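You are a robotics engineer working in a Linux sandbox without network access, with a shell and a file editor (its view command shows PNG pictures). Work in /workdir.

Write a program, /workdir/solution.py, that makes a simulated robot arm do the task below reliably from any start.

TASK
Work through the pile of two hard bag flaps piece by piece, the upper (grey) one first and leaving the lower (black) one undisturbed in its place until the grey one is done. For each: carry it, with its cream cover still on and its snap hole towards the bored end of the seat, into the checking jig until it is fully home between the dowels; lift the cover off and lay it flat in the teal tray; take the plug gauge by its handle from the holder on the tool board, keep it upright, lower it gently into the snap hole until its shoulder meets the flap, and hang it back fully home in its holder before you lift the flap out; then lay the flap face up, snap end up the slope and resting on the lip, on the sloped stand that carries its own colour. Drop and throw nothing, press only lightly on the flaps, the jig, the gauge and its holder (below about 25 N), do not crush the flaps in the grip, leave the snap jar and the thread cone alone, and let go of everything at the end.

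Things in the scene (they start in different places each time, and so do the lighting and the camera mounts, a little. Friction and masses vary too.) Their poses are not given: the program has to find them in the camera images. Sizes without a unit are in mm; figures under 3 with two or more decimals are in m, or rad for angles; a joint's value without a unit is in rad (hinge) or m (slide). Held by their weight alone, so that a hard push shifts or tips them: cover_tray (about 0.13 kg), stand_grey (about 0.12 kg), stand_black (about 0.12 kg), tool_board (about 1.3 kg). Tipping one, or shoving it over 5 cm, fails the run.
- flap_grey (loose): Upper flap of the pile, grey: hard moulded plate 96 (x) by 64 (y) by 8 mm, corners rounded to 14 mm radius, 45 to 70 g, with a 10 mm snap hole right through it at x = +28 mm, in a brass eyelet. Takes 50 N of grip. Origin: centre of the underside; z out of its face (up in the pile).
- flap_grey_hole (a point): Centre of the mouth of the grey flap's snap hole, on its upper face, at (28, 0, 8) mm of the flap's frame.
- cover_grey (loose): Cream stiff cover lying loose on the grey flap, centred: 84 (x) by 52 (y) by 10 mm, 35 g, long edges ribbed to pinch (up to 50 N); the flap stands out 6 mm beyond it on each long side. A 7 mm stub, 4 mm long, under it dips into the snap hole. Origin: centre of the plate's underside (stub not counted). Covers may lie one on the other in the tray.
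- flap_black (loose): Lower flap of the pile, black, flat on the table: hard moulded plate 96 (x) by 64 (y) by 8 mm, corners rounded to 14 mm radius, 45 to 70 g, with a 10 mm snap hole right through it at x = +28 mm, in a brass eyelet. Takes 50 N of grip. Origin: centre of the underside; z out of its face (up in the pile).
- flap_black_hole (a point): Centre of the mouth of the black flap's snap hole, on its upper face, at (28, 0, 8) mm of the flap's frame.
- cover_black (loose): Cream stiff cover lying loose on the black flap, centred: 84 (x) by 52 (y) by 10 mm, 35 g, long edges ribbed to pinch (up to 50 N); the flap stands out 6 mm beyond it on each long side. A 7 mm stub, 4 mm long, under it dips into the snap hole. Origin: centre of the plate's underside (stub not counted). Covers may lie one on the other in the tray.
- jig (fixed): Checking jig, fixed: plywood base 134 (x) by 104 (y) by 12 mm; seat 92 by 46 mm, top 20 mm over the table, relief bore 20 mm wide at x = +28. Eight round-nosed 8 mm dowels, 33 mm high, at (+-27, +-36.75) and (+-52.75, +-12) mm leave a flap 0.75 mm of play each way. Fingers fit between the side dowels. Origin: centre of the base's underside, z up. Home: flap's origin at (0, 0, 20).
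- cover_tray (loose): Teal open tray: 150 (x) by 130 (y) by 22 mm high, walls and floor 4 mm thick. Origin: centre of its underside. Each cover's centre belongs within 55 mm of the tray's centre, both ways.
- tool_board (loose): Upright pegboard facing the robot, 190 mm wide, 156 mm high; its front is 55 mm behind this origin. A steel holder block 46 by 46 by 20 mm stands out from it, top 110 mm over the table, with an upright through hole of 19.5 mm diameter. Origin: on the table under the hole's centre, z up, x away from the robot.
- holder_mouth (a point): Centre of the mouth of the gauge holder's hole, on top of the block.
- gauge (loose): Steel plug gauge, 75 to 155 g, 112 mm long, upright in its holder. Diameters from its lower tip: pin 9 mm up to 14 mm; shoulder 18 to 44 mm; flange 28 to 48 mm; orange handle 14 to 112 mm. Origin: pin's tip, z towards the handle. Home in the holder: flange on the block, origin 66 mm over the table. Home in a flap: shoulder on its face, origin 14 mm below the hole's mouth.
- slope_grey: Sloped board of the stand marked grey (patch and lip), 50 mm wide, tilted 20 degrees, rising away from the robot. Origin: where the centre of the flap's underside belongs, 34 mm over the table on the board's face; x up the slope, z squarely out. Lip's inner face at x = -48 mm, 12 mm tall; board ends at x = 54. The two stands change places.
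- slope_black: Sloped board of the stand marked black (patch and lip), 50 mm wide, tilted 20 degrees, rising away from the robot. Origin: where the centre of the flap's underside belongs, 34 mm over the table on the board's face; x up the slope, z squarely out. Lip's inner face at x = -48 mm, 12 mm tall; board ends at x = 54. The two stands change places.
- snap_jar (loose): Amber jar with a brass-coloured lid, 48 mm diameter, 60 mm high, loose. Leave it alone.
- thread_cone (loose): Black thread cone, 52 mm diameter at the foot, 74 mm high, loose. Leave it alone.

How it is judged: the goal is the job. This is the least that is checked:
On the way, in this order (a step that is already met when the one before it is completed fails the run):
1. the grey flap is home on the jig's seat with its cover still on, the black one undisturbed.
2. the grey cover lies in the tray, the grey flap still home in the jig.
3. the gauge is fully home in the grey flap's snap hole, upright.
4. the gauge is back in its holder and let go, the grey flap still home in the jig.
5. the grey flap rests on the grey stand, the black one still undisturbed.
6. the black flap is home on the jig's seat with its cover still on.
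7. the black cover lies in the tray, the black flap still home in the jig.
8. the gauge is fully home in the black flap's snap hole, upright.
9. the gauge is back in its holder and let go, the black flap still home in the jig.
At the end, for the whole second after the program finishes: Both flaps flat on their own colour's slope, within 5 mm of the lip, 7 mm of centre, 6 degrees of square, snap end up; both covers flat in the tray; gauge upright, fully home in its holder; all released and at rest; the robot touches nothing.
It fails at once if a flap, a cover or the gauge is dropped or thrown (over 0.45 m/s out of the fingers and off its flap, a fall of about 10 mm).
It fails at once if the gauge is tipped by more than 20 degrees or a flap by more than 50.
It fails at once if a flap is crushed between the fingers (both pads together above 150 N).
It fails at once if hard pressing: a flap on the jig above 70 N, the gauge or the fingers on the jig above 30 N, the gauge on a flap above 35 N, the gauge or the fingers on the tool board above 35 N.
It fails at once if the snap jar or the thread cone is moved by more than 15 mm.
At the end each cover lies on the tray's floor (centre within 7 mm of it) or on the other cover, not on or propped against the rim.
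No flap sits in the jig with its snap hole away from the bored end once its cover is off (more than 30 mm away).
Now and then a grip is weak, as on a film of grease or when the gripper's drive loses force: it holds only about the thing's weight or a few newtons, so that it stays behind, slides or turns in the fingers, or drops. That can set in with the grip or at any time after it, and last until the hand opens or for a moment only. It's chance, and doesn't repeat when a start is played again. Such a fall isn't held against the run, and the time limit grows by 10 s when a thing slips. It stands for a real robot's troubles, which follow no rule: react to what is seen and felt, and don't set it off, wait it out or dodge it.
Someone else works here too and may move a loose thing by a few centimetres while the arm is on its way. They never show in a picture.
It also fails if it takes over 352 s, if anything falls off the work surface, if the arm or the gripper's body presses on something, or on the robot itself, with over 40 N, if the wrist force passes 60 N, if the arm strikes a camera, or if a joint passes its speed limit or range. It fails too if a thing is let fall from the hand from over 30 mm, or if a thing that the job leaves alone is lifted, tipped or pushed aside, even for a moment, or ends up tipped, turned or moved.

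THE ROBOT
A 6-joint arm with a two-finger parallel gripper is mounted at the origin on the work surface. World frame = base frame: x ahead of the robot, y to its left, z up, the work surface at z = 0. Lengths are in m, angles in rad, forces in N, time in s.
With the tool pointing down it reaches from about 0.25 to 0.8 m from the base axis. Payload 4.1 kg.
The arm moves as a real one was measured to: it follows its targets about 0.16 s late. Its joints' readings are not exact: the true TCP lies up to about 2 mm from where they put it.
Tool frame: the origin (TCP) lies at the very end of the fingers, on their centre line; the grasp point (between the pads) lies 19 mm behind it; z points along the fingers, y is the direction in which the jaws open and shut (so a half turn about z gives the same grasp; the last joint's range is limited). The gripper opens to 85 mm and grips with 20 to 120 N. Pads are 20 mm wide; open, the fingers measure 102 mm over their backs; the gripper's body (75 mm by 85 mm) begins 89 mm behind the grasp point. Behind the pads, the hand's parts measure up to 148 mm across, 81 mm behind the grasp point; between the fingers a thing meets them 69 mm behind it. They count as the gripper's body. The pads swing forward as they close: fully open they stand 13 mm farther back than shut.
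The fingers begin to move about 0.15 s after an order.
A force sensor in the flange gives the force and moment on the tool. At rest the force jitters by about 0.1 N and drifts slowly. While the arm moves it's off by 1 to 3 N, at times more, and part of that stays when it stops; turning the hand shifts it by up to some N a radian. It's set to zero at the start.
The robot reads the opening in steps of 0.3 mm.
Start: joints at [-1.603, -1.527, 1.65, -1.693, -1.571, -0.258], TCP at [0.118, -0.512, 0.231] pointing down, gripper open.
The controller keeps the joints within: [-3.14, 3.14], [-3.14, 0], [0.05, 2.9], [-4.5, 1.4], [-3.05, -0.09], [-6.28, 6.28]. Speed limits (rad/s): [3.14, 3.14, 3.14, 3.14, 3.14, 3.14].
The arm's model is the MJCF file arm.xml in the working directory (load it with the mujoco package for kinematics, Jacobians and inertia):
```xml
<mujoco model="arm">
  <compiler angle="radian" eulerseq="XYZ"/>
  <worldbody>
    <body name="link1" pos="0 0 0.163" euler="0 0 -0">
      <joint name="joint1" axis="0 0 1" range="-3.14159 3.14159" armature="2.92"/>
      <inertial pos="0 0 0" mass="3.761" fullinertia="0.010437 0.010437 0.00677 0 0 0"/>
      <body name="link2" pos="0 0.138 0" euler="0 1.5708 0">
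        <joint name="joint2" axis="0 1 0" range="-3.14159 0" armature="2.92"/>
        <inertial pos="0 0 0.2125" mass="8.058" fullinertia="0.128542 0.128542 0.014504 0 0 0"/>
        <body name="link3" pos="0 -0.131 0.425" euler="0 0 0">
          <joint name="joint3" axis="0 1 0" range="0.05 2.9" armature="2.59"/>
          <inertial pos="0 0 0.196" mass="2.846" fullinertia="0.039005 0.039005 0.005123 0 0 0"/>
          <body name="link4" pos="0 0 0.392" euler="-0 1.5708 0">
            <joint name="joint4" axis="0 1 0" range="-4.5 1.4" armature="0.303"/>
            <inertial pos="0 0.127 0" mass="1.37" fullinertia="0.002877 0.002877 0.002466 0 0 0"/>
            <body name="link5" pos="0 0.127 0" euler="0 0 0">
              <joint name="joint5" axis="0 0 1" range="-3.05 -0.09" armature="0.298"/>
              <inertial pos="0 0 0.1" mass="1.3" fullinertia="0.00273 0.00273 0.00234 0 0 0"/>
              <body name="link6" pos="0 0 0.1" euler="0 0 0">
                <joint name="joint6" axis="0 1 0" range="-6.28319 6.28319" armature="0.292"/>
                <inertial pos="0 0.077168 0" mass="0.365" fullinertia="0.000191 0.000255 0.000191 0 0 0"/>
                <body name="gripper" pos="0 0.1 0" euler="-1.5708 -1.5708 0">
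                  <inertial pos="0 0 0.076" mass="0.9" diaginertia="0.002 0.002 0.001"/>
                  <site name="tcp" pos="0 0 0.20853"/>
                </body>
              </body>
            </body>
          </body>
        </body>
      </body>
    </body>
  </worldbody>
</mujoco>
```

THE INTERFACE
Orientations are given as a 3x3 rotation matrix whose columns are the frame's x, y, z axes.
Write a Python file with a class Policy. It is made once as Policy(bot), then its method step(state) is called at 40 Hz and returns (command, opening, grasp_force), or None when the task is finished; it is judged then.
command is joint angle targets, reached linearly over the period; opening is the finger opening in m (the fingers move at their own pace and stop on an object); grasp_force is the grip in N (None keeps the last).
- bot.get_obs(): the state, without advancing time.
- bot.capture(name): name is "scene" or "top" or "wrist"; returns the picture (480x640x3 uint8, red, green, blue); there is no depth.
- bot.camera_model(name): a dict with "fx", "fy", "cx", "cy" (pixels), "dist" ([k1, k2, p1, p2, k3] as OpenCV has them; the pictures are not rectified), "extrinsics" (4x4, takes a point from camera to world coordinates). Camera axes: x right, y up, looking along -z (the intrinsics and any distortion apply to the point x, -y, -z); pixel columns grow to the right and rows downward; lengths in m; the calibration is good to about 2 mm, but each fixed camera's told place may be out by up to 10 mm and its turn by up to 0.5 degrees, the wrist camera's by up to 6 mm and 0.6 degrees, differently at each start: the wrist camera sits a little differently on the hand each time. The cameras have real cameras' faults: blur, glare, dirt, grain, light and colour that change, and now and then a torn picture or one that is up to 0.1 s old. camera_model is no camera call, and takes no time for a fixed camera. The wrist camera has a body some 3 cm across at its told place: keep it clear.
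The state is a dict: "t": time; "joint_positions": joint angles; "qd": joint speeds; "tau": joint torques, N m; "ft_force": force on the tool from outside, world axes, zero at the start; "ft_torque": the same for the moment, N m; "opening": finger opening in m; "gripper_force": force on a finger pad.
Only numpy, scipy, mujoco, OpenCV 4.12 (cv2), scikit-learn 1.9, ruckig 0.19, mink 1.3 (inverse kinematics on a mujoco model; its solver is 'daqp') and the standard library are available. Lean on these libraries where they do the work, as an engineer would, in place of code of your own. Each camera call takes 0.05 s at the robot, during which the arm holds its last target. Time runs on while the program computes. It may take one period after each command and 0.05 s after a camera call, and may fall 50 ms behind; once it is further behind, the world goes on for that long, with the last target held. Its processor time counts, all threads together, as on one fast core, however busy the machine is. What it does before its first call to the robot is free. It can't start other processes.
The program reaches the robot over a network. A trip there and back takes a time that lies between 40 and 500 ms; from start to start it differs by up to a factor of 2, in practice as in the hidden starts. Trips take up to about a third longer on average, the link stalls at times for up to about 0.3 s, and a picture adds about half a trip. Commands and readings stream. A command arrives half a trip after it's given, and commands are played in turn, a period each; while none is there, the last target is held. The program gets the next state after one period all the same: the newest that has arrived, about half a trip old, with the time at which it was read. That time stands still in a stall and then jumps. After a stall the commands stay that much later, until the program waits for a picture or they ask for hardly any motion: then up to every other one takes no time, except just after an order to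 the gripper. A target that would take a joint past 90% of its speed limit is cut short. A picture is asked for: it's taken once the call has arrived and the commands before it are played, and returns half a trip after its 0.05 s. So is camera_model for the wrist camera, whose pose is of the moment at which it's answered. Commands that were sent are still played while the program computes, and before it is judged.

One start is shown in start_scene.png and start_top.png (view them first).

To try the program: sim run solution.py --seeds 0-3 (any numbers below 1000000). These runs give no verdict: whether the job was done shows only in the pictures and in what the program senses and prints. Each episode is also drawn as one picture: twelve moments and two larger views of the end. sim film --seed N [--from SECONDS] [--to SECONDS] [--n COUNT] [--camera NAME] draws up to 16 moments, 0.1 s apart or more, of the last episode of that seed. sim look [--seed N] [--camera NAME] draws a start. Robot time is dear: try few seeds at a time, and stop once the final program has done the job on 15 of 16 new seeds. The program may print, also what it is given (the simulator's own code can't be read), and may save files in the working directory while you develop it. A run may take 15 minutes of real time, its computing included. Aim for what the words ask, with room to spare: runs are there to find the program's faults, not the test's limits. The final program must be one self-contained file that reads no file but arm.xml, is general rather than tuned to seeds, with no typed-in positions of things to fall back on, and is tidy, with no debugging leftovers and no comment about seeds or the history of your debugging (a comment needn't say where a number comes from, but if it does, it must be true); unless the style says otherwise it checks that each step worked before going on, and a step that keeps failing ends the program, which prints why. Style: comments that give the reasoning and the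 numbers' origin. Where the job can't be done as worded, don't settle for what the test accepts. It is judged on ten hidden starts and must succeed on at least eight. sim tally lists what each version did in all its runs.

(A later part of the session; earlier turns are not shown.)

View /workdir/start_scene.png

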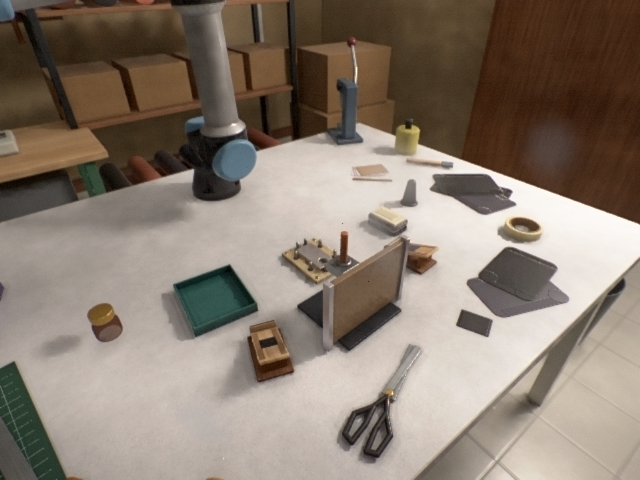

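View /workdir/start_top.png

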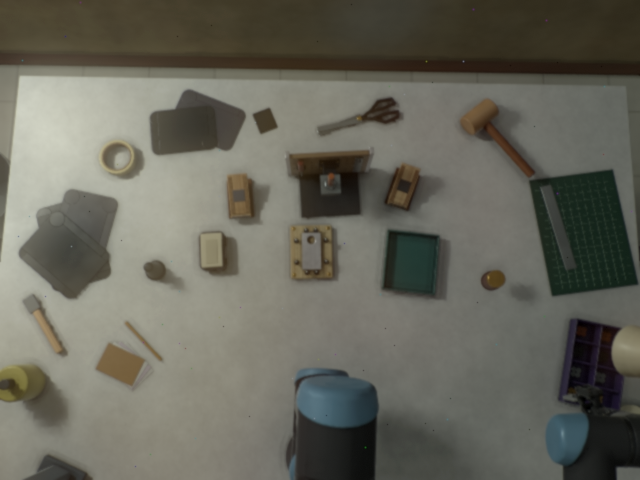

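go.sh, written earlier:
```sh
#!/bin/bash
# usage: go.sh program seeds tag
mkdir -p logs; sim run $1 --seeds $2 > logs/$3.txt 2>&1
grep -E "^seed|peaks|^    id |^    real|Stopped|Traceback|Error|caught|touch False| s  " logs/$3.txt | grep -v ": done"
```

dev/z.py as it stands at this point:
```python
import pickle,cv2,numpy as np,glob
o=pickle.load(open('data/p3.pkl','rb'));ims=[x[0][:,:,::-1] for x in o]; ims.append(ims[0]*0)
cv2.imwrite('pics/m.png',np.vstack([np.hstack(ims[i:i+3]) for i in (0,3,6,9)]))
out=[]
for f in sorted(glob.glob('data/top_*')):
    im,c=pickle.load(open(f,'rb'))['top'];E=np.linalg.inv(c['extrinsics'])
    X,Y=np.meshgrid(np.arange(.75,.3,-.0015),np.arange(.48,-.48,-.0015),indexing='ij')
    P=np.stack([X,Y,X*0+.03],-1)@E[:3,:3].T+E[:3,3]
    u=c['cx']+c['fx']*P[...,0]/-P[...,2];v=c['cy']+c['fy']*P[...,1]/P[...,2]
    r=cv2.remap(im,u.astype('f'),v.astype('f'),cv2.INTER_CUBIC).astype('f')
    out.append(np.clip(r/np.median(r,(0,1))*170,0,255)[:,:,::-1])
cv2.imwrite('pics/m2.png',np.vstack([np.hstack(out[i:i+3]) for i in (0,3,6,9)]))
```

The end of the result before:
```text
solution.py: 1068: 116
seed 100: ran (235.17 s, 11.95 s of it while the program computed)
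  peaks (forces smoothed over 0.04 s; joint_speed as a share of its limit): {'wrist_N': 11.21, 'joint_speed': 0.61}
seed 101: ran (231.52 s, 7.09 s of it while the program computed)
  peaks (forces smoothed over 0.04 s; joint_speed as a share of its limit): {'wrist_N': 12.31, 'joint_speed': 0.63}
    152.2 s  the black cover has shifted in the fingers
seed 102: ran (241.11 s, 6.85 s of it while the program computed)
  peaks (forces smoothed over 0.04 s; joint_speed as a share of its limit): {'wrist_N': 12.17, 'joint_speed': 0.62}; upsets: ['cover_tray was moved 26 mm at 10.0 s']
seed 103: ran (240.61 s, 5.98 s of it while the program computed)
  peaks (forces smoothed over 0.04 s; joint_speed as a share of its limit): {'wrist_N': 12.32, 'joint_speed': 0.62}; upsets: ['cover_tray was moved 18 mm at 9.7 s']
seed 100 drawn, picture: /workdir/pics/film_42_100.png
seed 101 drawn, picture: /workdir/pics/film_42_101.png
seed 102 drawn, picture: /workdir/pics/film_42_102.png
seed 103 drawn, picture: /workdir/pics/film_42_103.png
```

```bash
cd /workdir && cat logs/f1.txt; sed -n 1068p solution.py
```

View /workdir/pics/film_42_100.png

```text
seed 100: ran (235.17 s, 11.95 s of it while the program computed)
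  peaks (forces smoothed over 0.04 s; joint_speed as a share of its limit): {'wrist_N': 11.21, 'joint_speed': 0.61}
  printed:
      1.8 s  find everything: done
     20.6 s  calibrate on the jig: done
     41.5 s  seat the grey flap: done
     61.8 s  stow the grey cover: done
     88.0 s  gauge the grey flap: done
    106.6 s  hang up the gauge: done
    126.3 s  lay out the grey flap: done
    147.9 s  seat the black flap: done
    167.8 s  stow the black cover: done
    194.6 s  gauge the black flap: done
    213.3 s  hang up the gauge: done
    233.1 s  lay out the black flap: done
seed 101: ran (231.52 s, 7.09 s of it while the program computed)
  peaks (forces smoothed over 0.04 s; joint_speed as a share of its limit): {'wrist_N': 12.31, 'joint_speed': 0.63}
  printed:
      2.2 s  find everything: done
     21.2 s  calibrate on the jig: done
     41.4 s  seat the grey flap: done
     61.1 s  stow the grey cover: done
     87.0 s  gauge the grey flap: done
    104.4 s  hang up the gauge: done
    124.7 s  lay out the grey flap: done
    145.0 s  seat the black flap: done
    152.2 s  the black cover has shifted in the fingers
    167.5 s  stow the black cover: done
    192.4 s  gauge the black flap: done
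    209.6 s  hang up the gauge: done
    229.5 s  lay out the black flap: done
seed 102: ran (241.11 s, 6.85 s of it while the program computed)
  peaks (forces smoothed over 0.04 s; joint_speed as a share of its limit): {'wrist_N': 12.17, 'joint_speed': 0.62}; upsets: ['cover_tray was moved 26 mm at 10.0 s']
  printed:
      2.3 s  find everything: done
     22.3 s  calibrate on the jig: done
     43.7 s  seat the grey flap: done
     66.2 s  stow the grey cover: done
     91.9 s  gauge the grey flap: done
    110.2 s  hang up the gauge: done
    131.0 s  lay out the grey flap: done
    152.8 s  seat the black flap: done
    174.1 s  stow the black cover: done
    199.8 s  gauge the black flap: done
    217.7 s  hang up the gauge: done
    239.0 s  lay out the black flap: done
seed 103: ran (240.61 s, 5.98 s of it while the program computed)
  peaks (forces smoothed over 0.04 s; joint_speed as a share of its limit): {'wrist_N': 12.32, 'joint_speed': 0.62}; upsets: ['cover_tray was moved 18 mm at 9.7 s']
  printed:
      1.9 s  find everything: done
     21.9 s  calibrate on the jig: done
     43.0 s  seat the grey flap: done
     65.8 s  stow the grey cover: done
     92.7 s  gauge the grey flap: done
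    110.7 s  hang up the gauge: done
    131.6 s  lay out the grey flap: done
    152.8 s  seat the black flap: done
    174.2 s  stow the black cover: done
    200.0 s  gauge the black flap: done
    217.8 s  hang up the gauge: done
    238.5 s  lay out the black flap: done
seed 100 drawn, picture: /workdir/pics/film_42_100.png
seed 101 drawn, picture: /workdir/pics/film_42_101.png
seed 102 drawn, picture: /workdir/pics/film_42_102.png
seed 103 drawn, picture: /workdir/pics/film_42_103.png
4 run
                flap.pose, view = yield from self.spot(flap.name, flap.shape, flap.pose, pose(-50 * MM, 0, 60 * MM))
```

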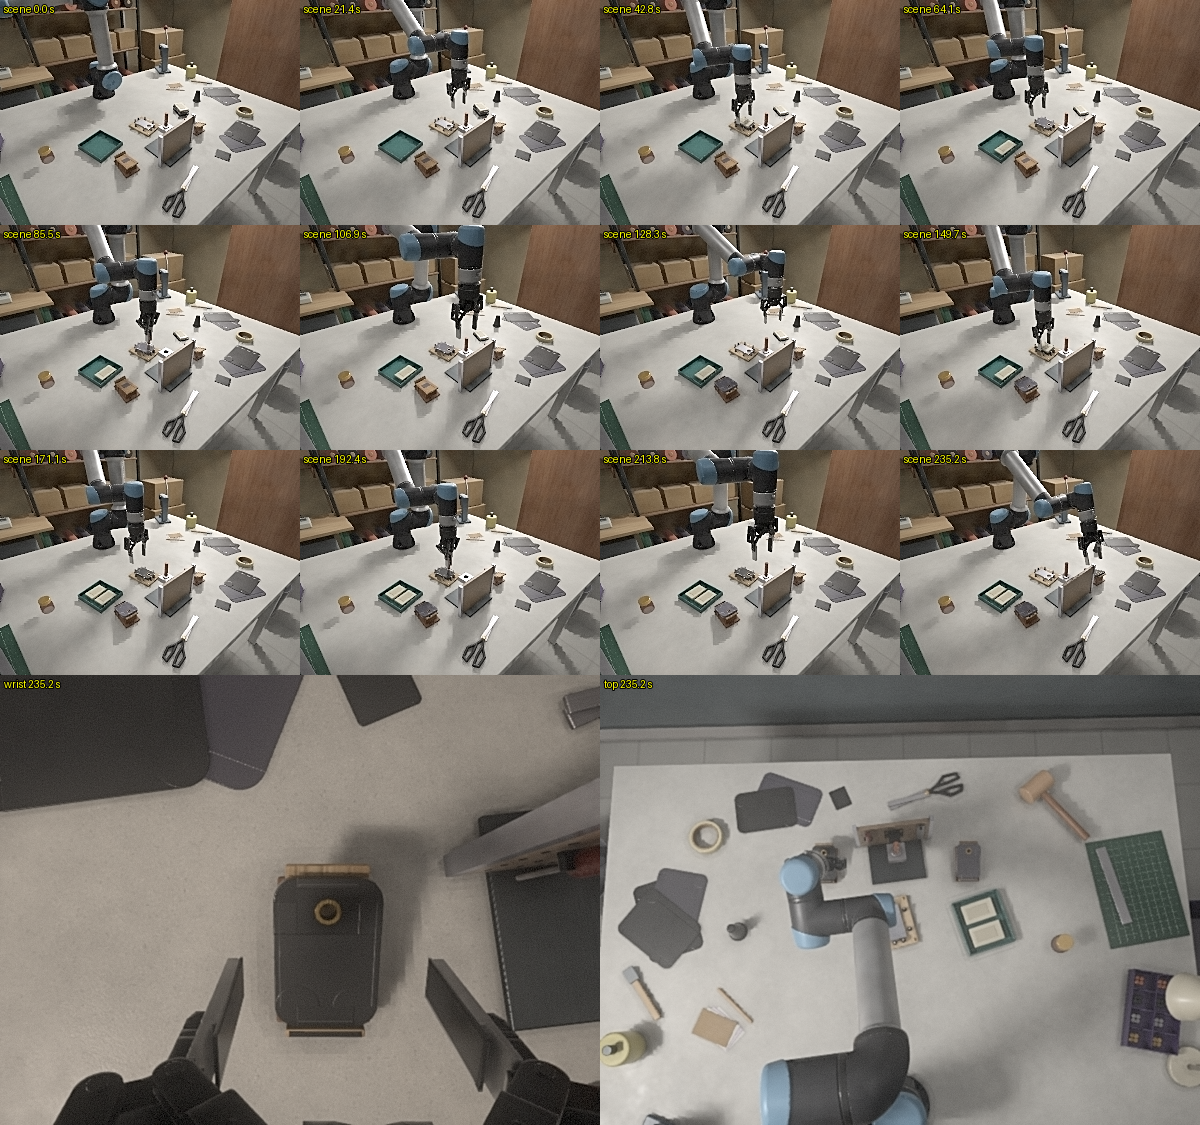

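```bash
cd /workdir && md5sum solution.py && dev/go.sh solution.py 104-107 f2; grep -c "lay out the black flap: done" logs/f2.txt
```

```text
909338249aaaf160cad34cc64f3db6e4  solution.py
seed 104: ran (221.39 s, 6.96 s of it while the program computed)
  peaks (forces smoothed over 0.04 s; joint_speed as a share of its limit): {'wrist_N': 11.19, 'joint_speed': 0.62}
seed 105: ran (223.68 s, 6.56 s of it while the program computed)
  peaks (forces smoothed over 0.04 s; joint_speed as a share of its limit): {'wrist_N': 11.63, 'joint_speed': 0.64}; upsets: ['cover_tray was moved 29 mm at 14.0 s']
seed 106: ran (241.02 s, 8.32 s of it while the program computed)
  peaks (forces smoothed over 0.04 s; joint_speed as a share of its limit): {'wrist_N': 13.17, 'joint_speed': 0.63}
     27.9 s  the grey flap has shifted in the fingers
     30.1 s  seat the grey flap: the grip on the grey flap did not hold
seed 107: ran (224.43 s, 8.59 s of it while the program computed)
  peaks (forces smoothed over 0.04 s; joint_speed as a share of its limit): {'wrist_N': 12.17, 'joint_speed': 0.64}
seed 104 drawn, picture: /workdir/pics/film_46_104.png
seed 105 drawn, picture: /workdir/pics/film_46_105.png
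seed 106 drawn, picture: /workdir/pics/film_46_106.png
seed 107 drawn, picture: /workdir/pics/film_46_107.png
4
```

```bash
cd /workdir && cat > dev/ends.py <<'EOF'
import sys,glob,cv2,numpy as np
ims=[]
for s in sys.argv[1:]:
    f=sorted(glob.glob(f'pics/film_*_{s}.png'))[-1]
    im=cv2.imread(f)[675:]
    im=np.hstack([im[:,150:500],im[40:330,760:1080].repeat(1,0) if 0 else cv2.resize(im[80:330,770:1070],(540,450))])
    cv2.putText(im,s,(5,25),0,0.9,(0,255,255),2); ims.append(im)
if len(ims)%2: ims.append(ims[0]*0)
cv2.imwrite('pics/m.png',np.vstack([np.hstack(ims[i:i+2]) for i in range(0,len(ims),2)]))
EOF
python dev/ends.py 101 102 103 104 105 106 107
```

View /workdir/pics/m.png

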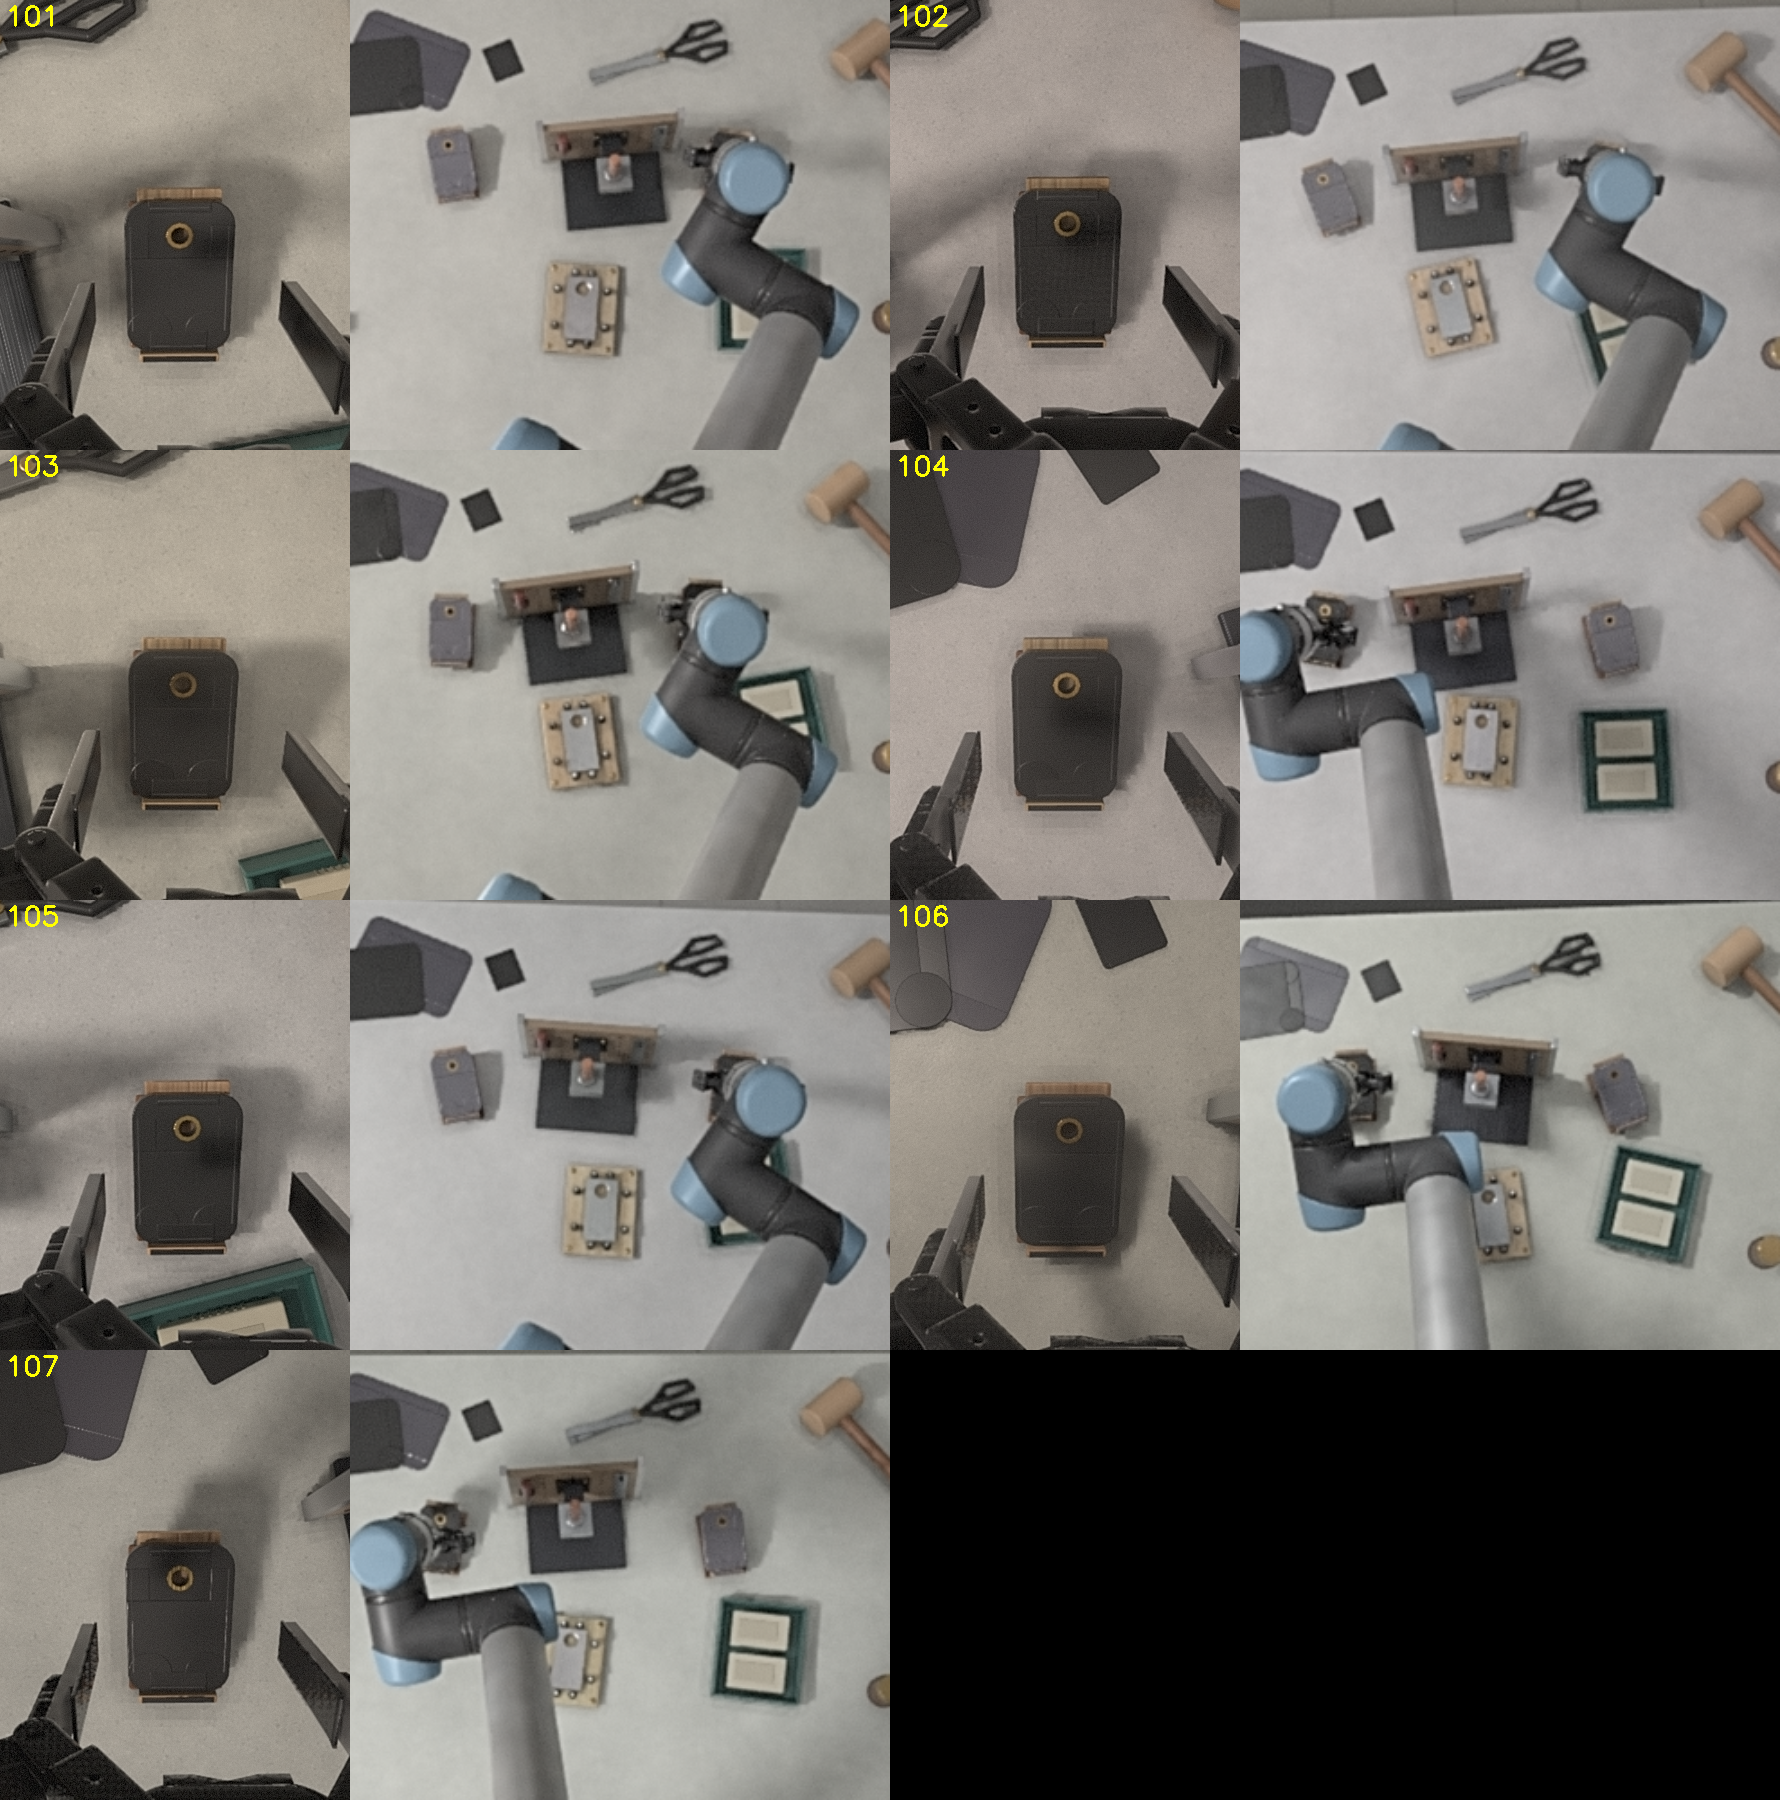

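```bash
cd /workdir && md5sum solution.py; ls logs | grep '^f'; pgrep -af "sim run" ; sim tally | tail -2
```

```text
909338249aaaf160cad34cc64f3db6e4  solution.py
f.txt
f1.txt
f2.txt
version 12, trial.py: 4 runs, on seeds 9,13-15; peak wrist force 13 N, highest fall 0 mm, largest shift of a thing to be left alone 0 mm
version 13, solution.py as it stands: 8 runs, on seeds 100-107; peak wrist force 13 N, highest fall 0 mm, largest shift of a thing to be left alone 0 mm
```

```bash
cd /workdir && dev/go.sh solution.py 108-111 f3; grep -c "lay out the black flap: done" logs/f3.txt
```

```text
seed 108: ran (257.24 s, 7.6 s of it while the program computed)
  peaks (forces smoothed over 0.04 s; joint_speed as a share of its limit): {'wrist_N': 12.21, 'joint_speed': 0.63}; upsets: ['cover_tray was moved 27 mm at 9.4 s']
    158.4 s  stow the black cover: the grip on the black cover did not hold
    227.8 s  the black flap has shifted in the fingers
    229.6 s  lay out the black flap: the grip on the black flap did not hold
    234.3 s  the black flap has shifted in the fingers
    236.2 s  lay out the black flap: the grip on the black flap did not hold
seed 109: ran (246.9 s, 7.36 s of it while the program computed)
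  peaks (forces smoothed over 0.04 s; joint_speed as a share of its limit): {'wrist_N': 13.33, 'joint_speed': 0.63}
    117.7 s  lay out the grey flap: the grip on the grey flap did not hold
seed 110: ran (239.25 s, 8.38 s of it while the program computed)
  peaks (forces smoothed over 0.04 s; joint_speed as a share of its limit): {'wrist_N': 12.3, 'joint_speed': 0.62}
     26.8 s  the grey flap has shifted in the fingers
     29.2 s  seat the grey flap: the grip on the grey flap did not hold
    134.8 s  the black flap has shifted in the fingers
    138.0 s  seat the black flap: the grip on the black flap did not hold
seed 111: ran (226.05 s, 7.0 s of it while the program computed)
  peaks (forces smoothed over 0.04 s; joint_speed as a share of its limit): {'wrist_N': 12.51, 'joint_speed': 0.63}
    123.1 s  the black flap has shifted in the fingers
    125.2 s  seat the black flap: the grip on the black flap did not hold
seed 108 drawn, picture: /workdir/pics/film_50_108.png
seed 109 drawn, picture: /workdir/pics/film_50_109.png
seed 110 drawn, picture: /workdir/pics/film_50_110.png
seed 111 drawn, picture: /workdir/pics/film_50_111.png
4
```

```bash
cd /workdir && dev/go.sh solution.py 112-115 f4; grep -c "lay out the black flap: done" logs/f4.txt; sim tally | tail -1; python dev/ends.py 108 109 110 111 112 113 114 115
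```

View /workdir/pics/m.png

```text
seed 112: ran (240.9 s, 7.97 s of it while the program computed)
  peaks (forces smoothed over 0.04 s; joint_speed as a share of its limit): {'wrist_N': 12.15, 'joint_speed': 0.64}
    153.8 s  the black cover has shifted in the fingers
    155.5 s  stow the black cover: the grip on the black cover did not hold
seed 113: ran (243.24 s, 10.21 s of it while the program computed)
  peaks (forces smoothed over 0.04 s; joint_speed as a share of its limit): {'wrist_N': 12.91, 'joint_speed': 0.64}
     34.0 s  seat the grey flap: the grip on the grey flap did not hold
seed 114: ran (225.53 s, 6.21 s of it while the program computed)
  peaks (forces smoothed over 0.04 s; joint_speed as a share of its limit): {'wrist_N': 12.73, 'joint_speed': 0.62}
seed 115: ran (228.68 s, 6.51 s of it while the program computed)
  peaks (forces smoothed over 0.04 s; joint_speed as a share of its limit): {'wrist_N': 12.14, 'joint_speed': 0.64}
    206.5 s  the black flap has shifted in the fingers
    208.4 s  lay out the black flap: the grip on the black flap did not hold
seed 112 drawn, picture: /workdir/pics/film_54_112.png
seed 113 drawn, picture: /workdir/pics/film_54_113.png
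seed 114 drawn, picture: /workdir/pics/film_54_114.png
seed 115 drawn, picture: /workdir/pics/film_54_115.png
4
version 13, solution.py as it stands: 16 runs, on seeds 100-115; peak wrist force 13 N, highest fall 1 mm, largest shift of a thing to be left alone 0 mm
```

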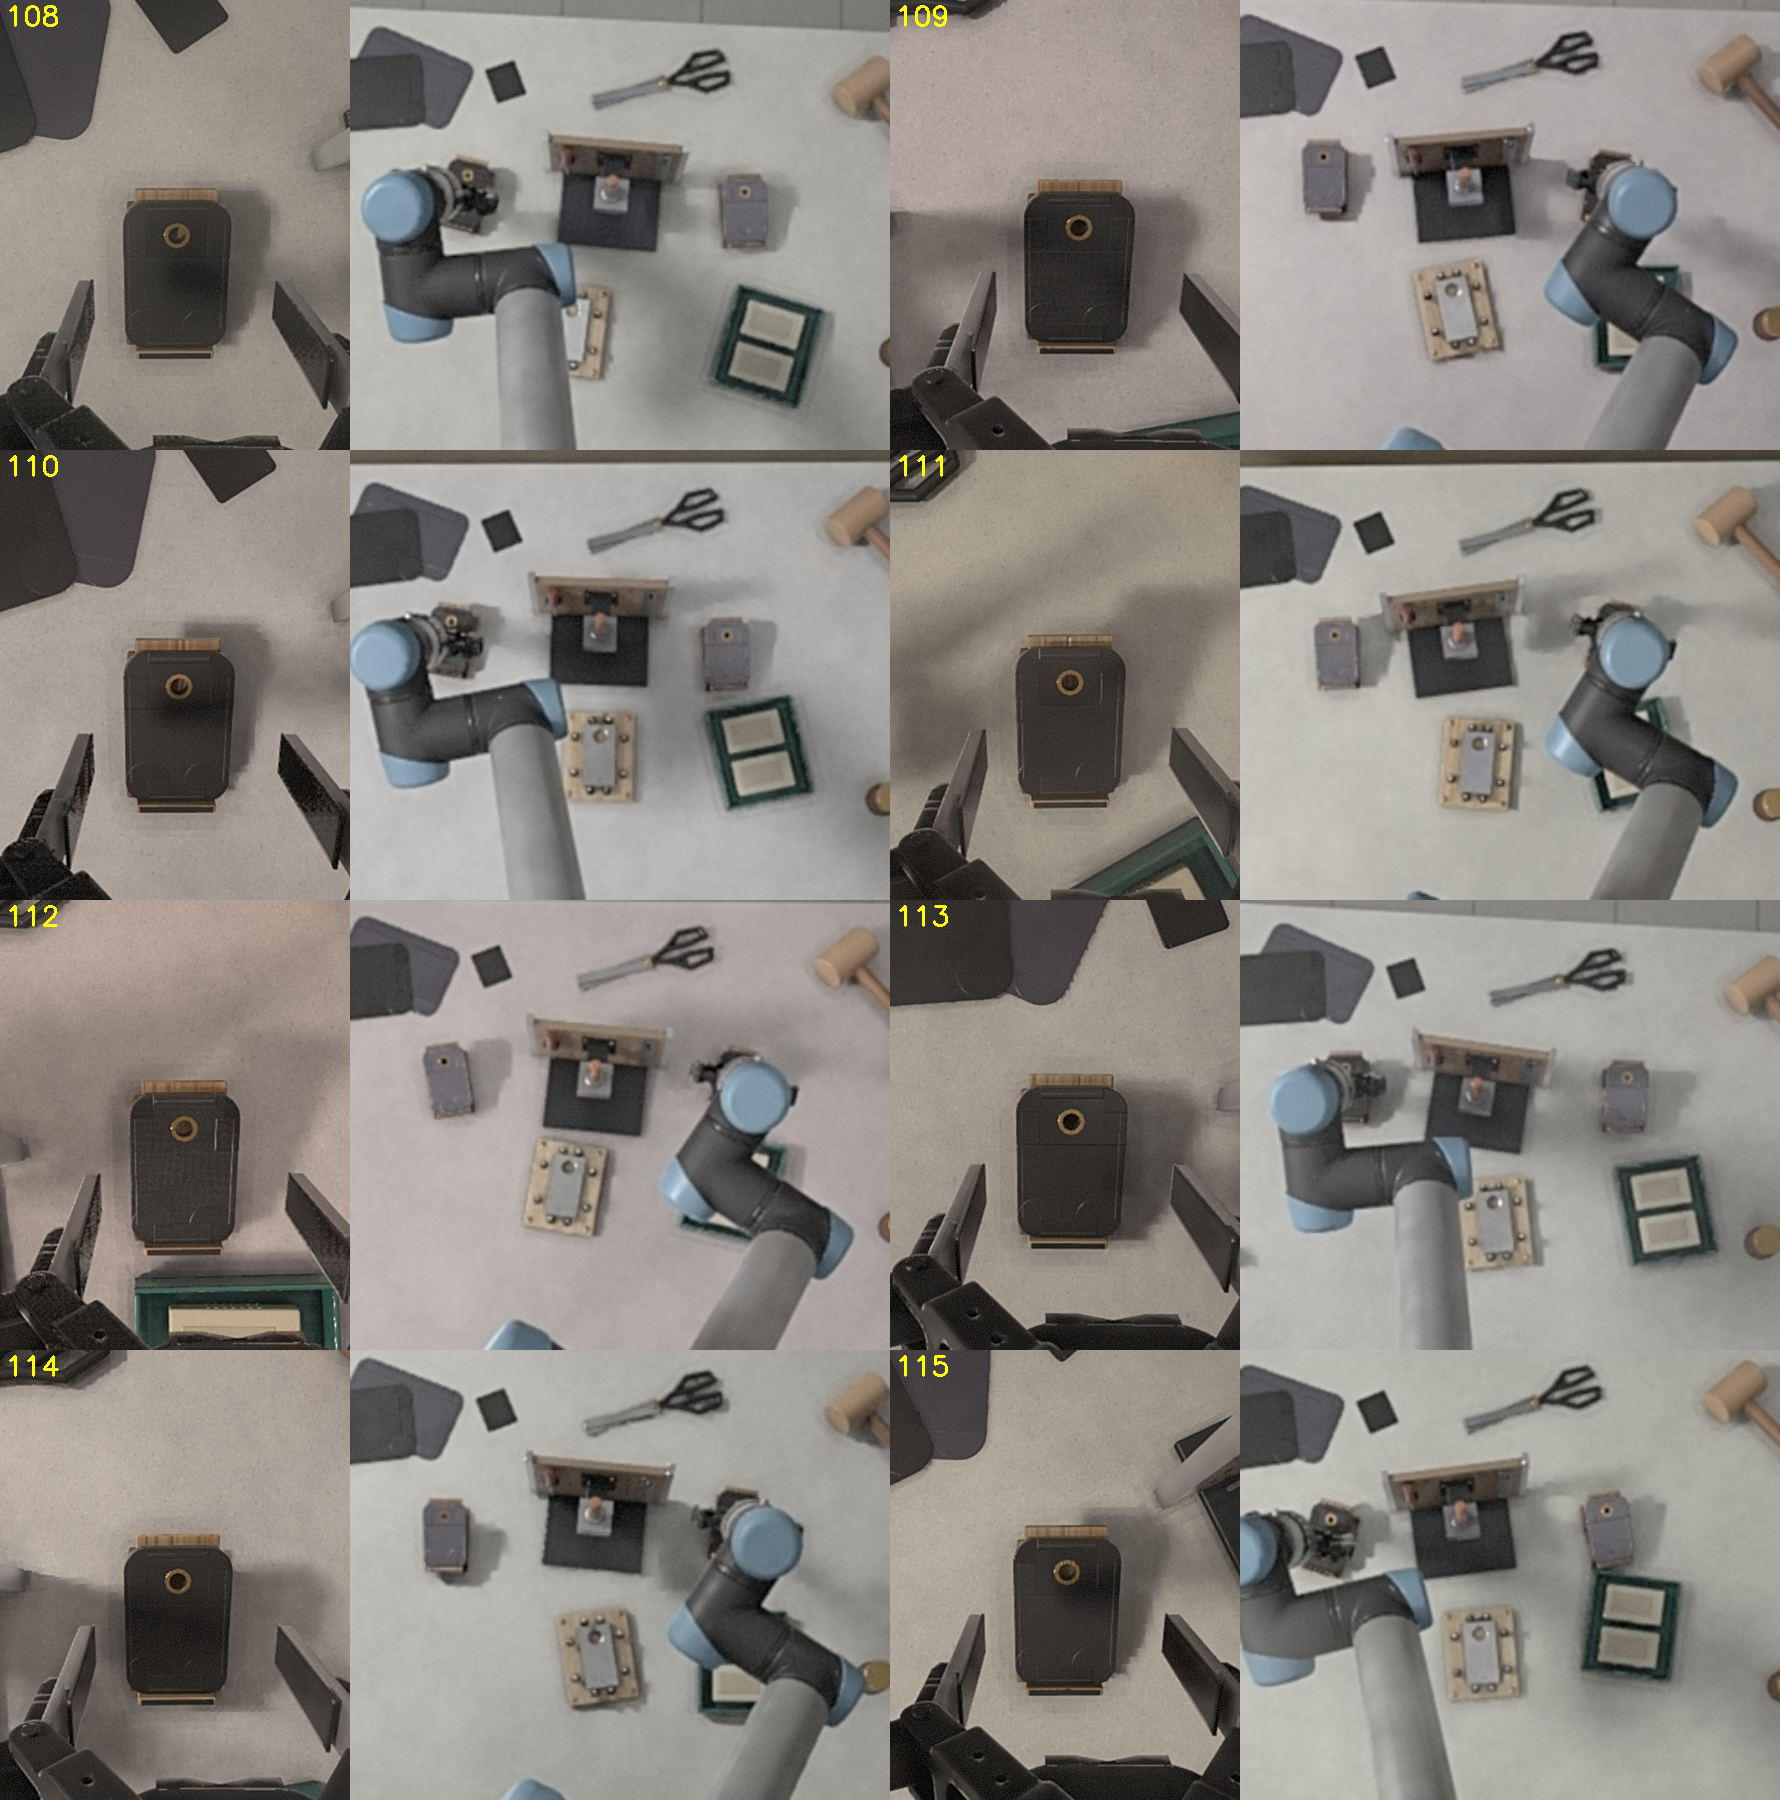

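```bash
cd /workdir && python - <<'EOF'
import glob,cv2,numpy as np
ims=[]
for s in (101,102,103,105,109,111,112,114):
    im=cv2.imread(sorted(glob.glob(f'pics/film_*_{s}.png'))[-1])[540:640,960:1110]
    im=cv2.resize(im,(375,250),interpolation=cv2.INTER_CUBIC); cv2.putText(im,str(s),(5,22),0,0.7,(0,255,255),2); ims.append(im)
cv2.imwrite('pics/m.png',np.vstack([np.hstack(ims[:4]),np.hstack(ims[4:])]))
EOF
md5sum solution.py; cat logs/f[1-4].txt | grep -c "did not hold"; cat logs/f[1-4].txt | grep -c ": done"; cat logs/f[1-4].txt | grep -o "cover_tray was moved [0-9]* mm"; sim tally | tail -1
```

View /workdir/pics/m.png

```text
909338249aaaf160cad34cc64f3db6e4  solution.py
11
192
cover_tray was moved 26 mm
cover_tray was moved 18 mm
cover_tray was moved 29 mm
cover_tray was moved 27 mm
version 13, solution.py as it stands: 16 runs, on seeds 100-115; peak wrist force 13 N, highest fall 1 mm, largest shift of a thing to be left alone 0 mm
```

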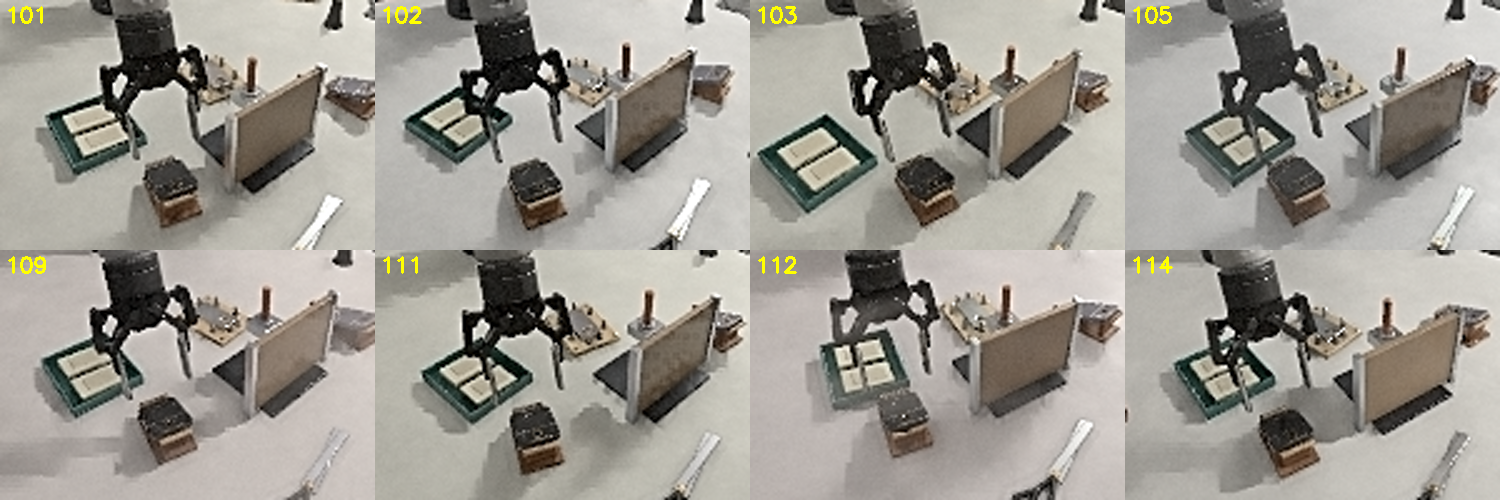

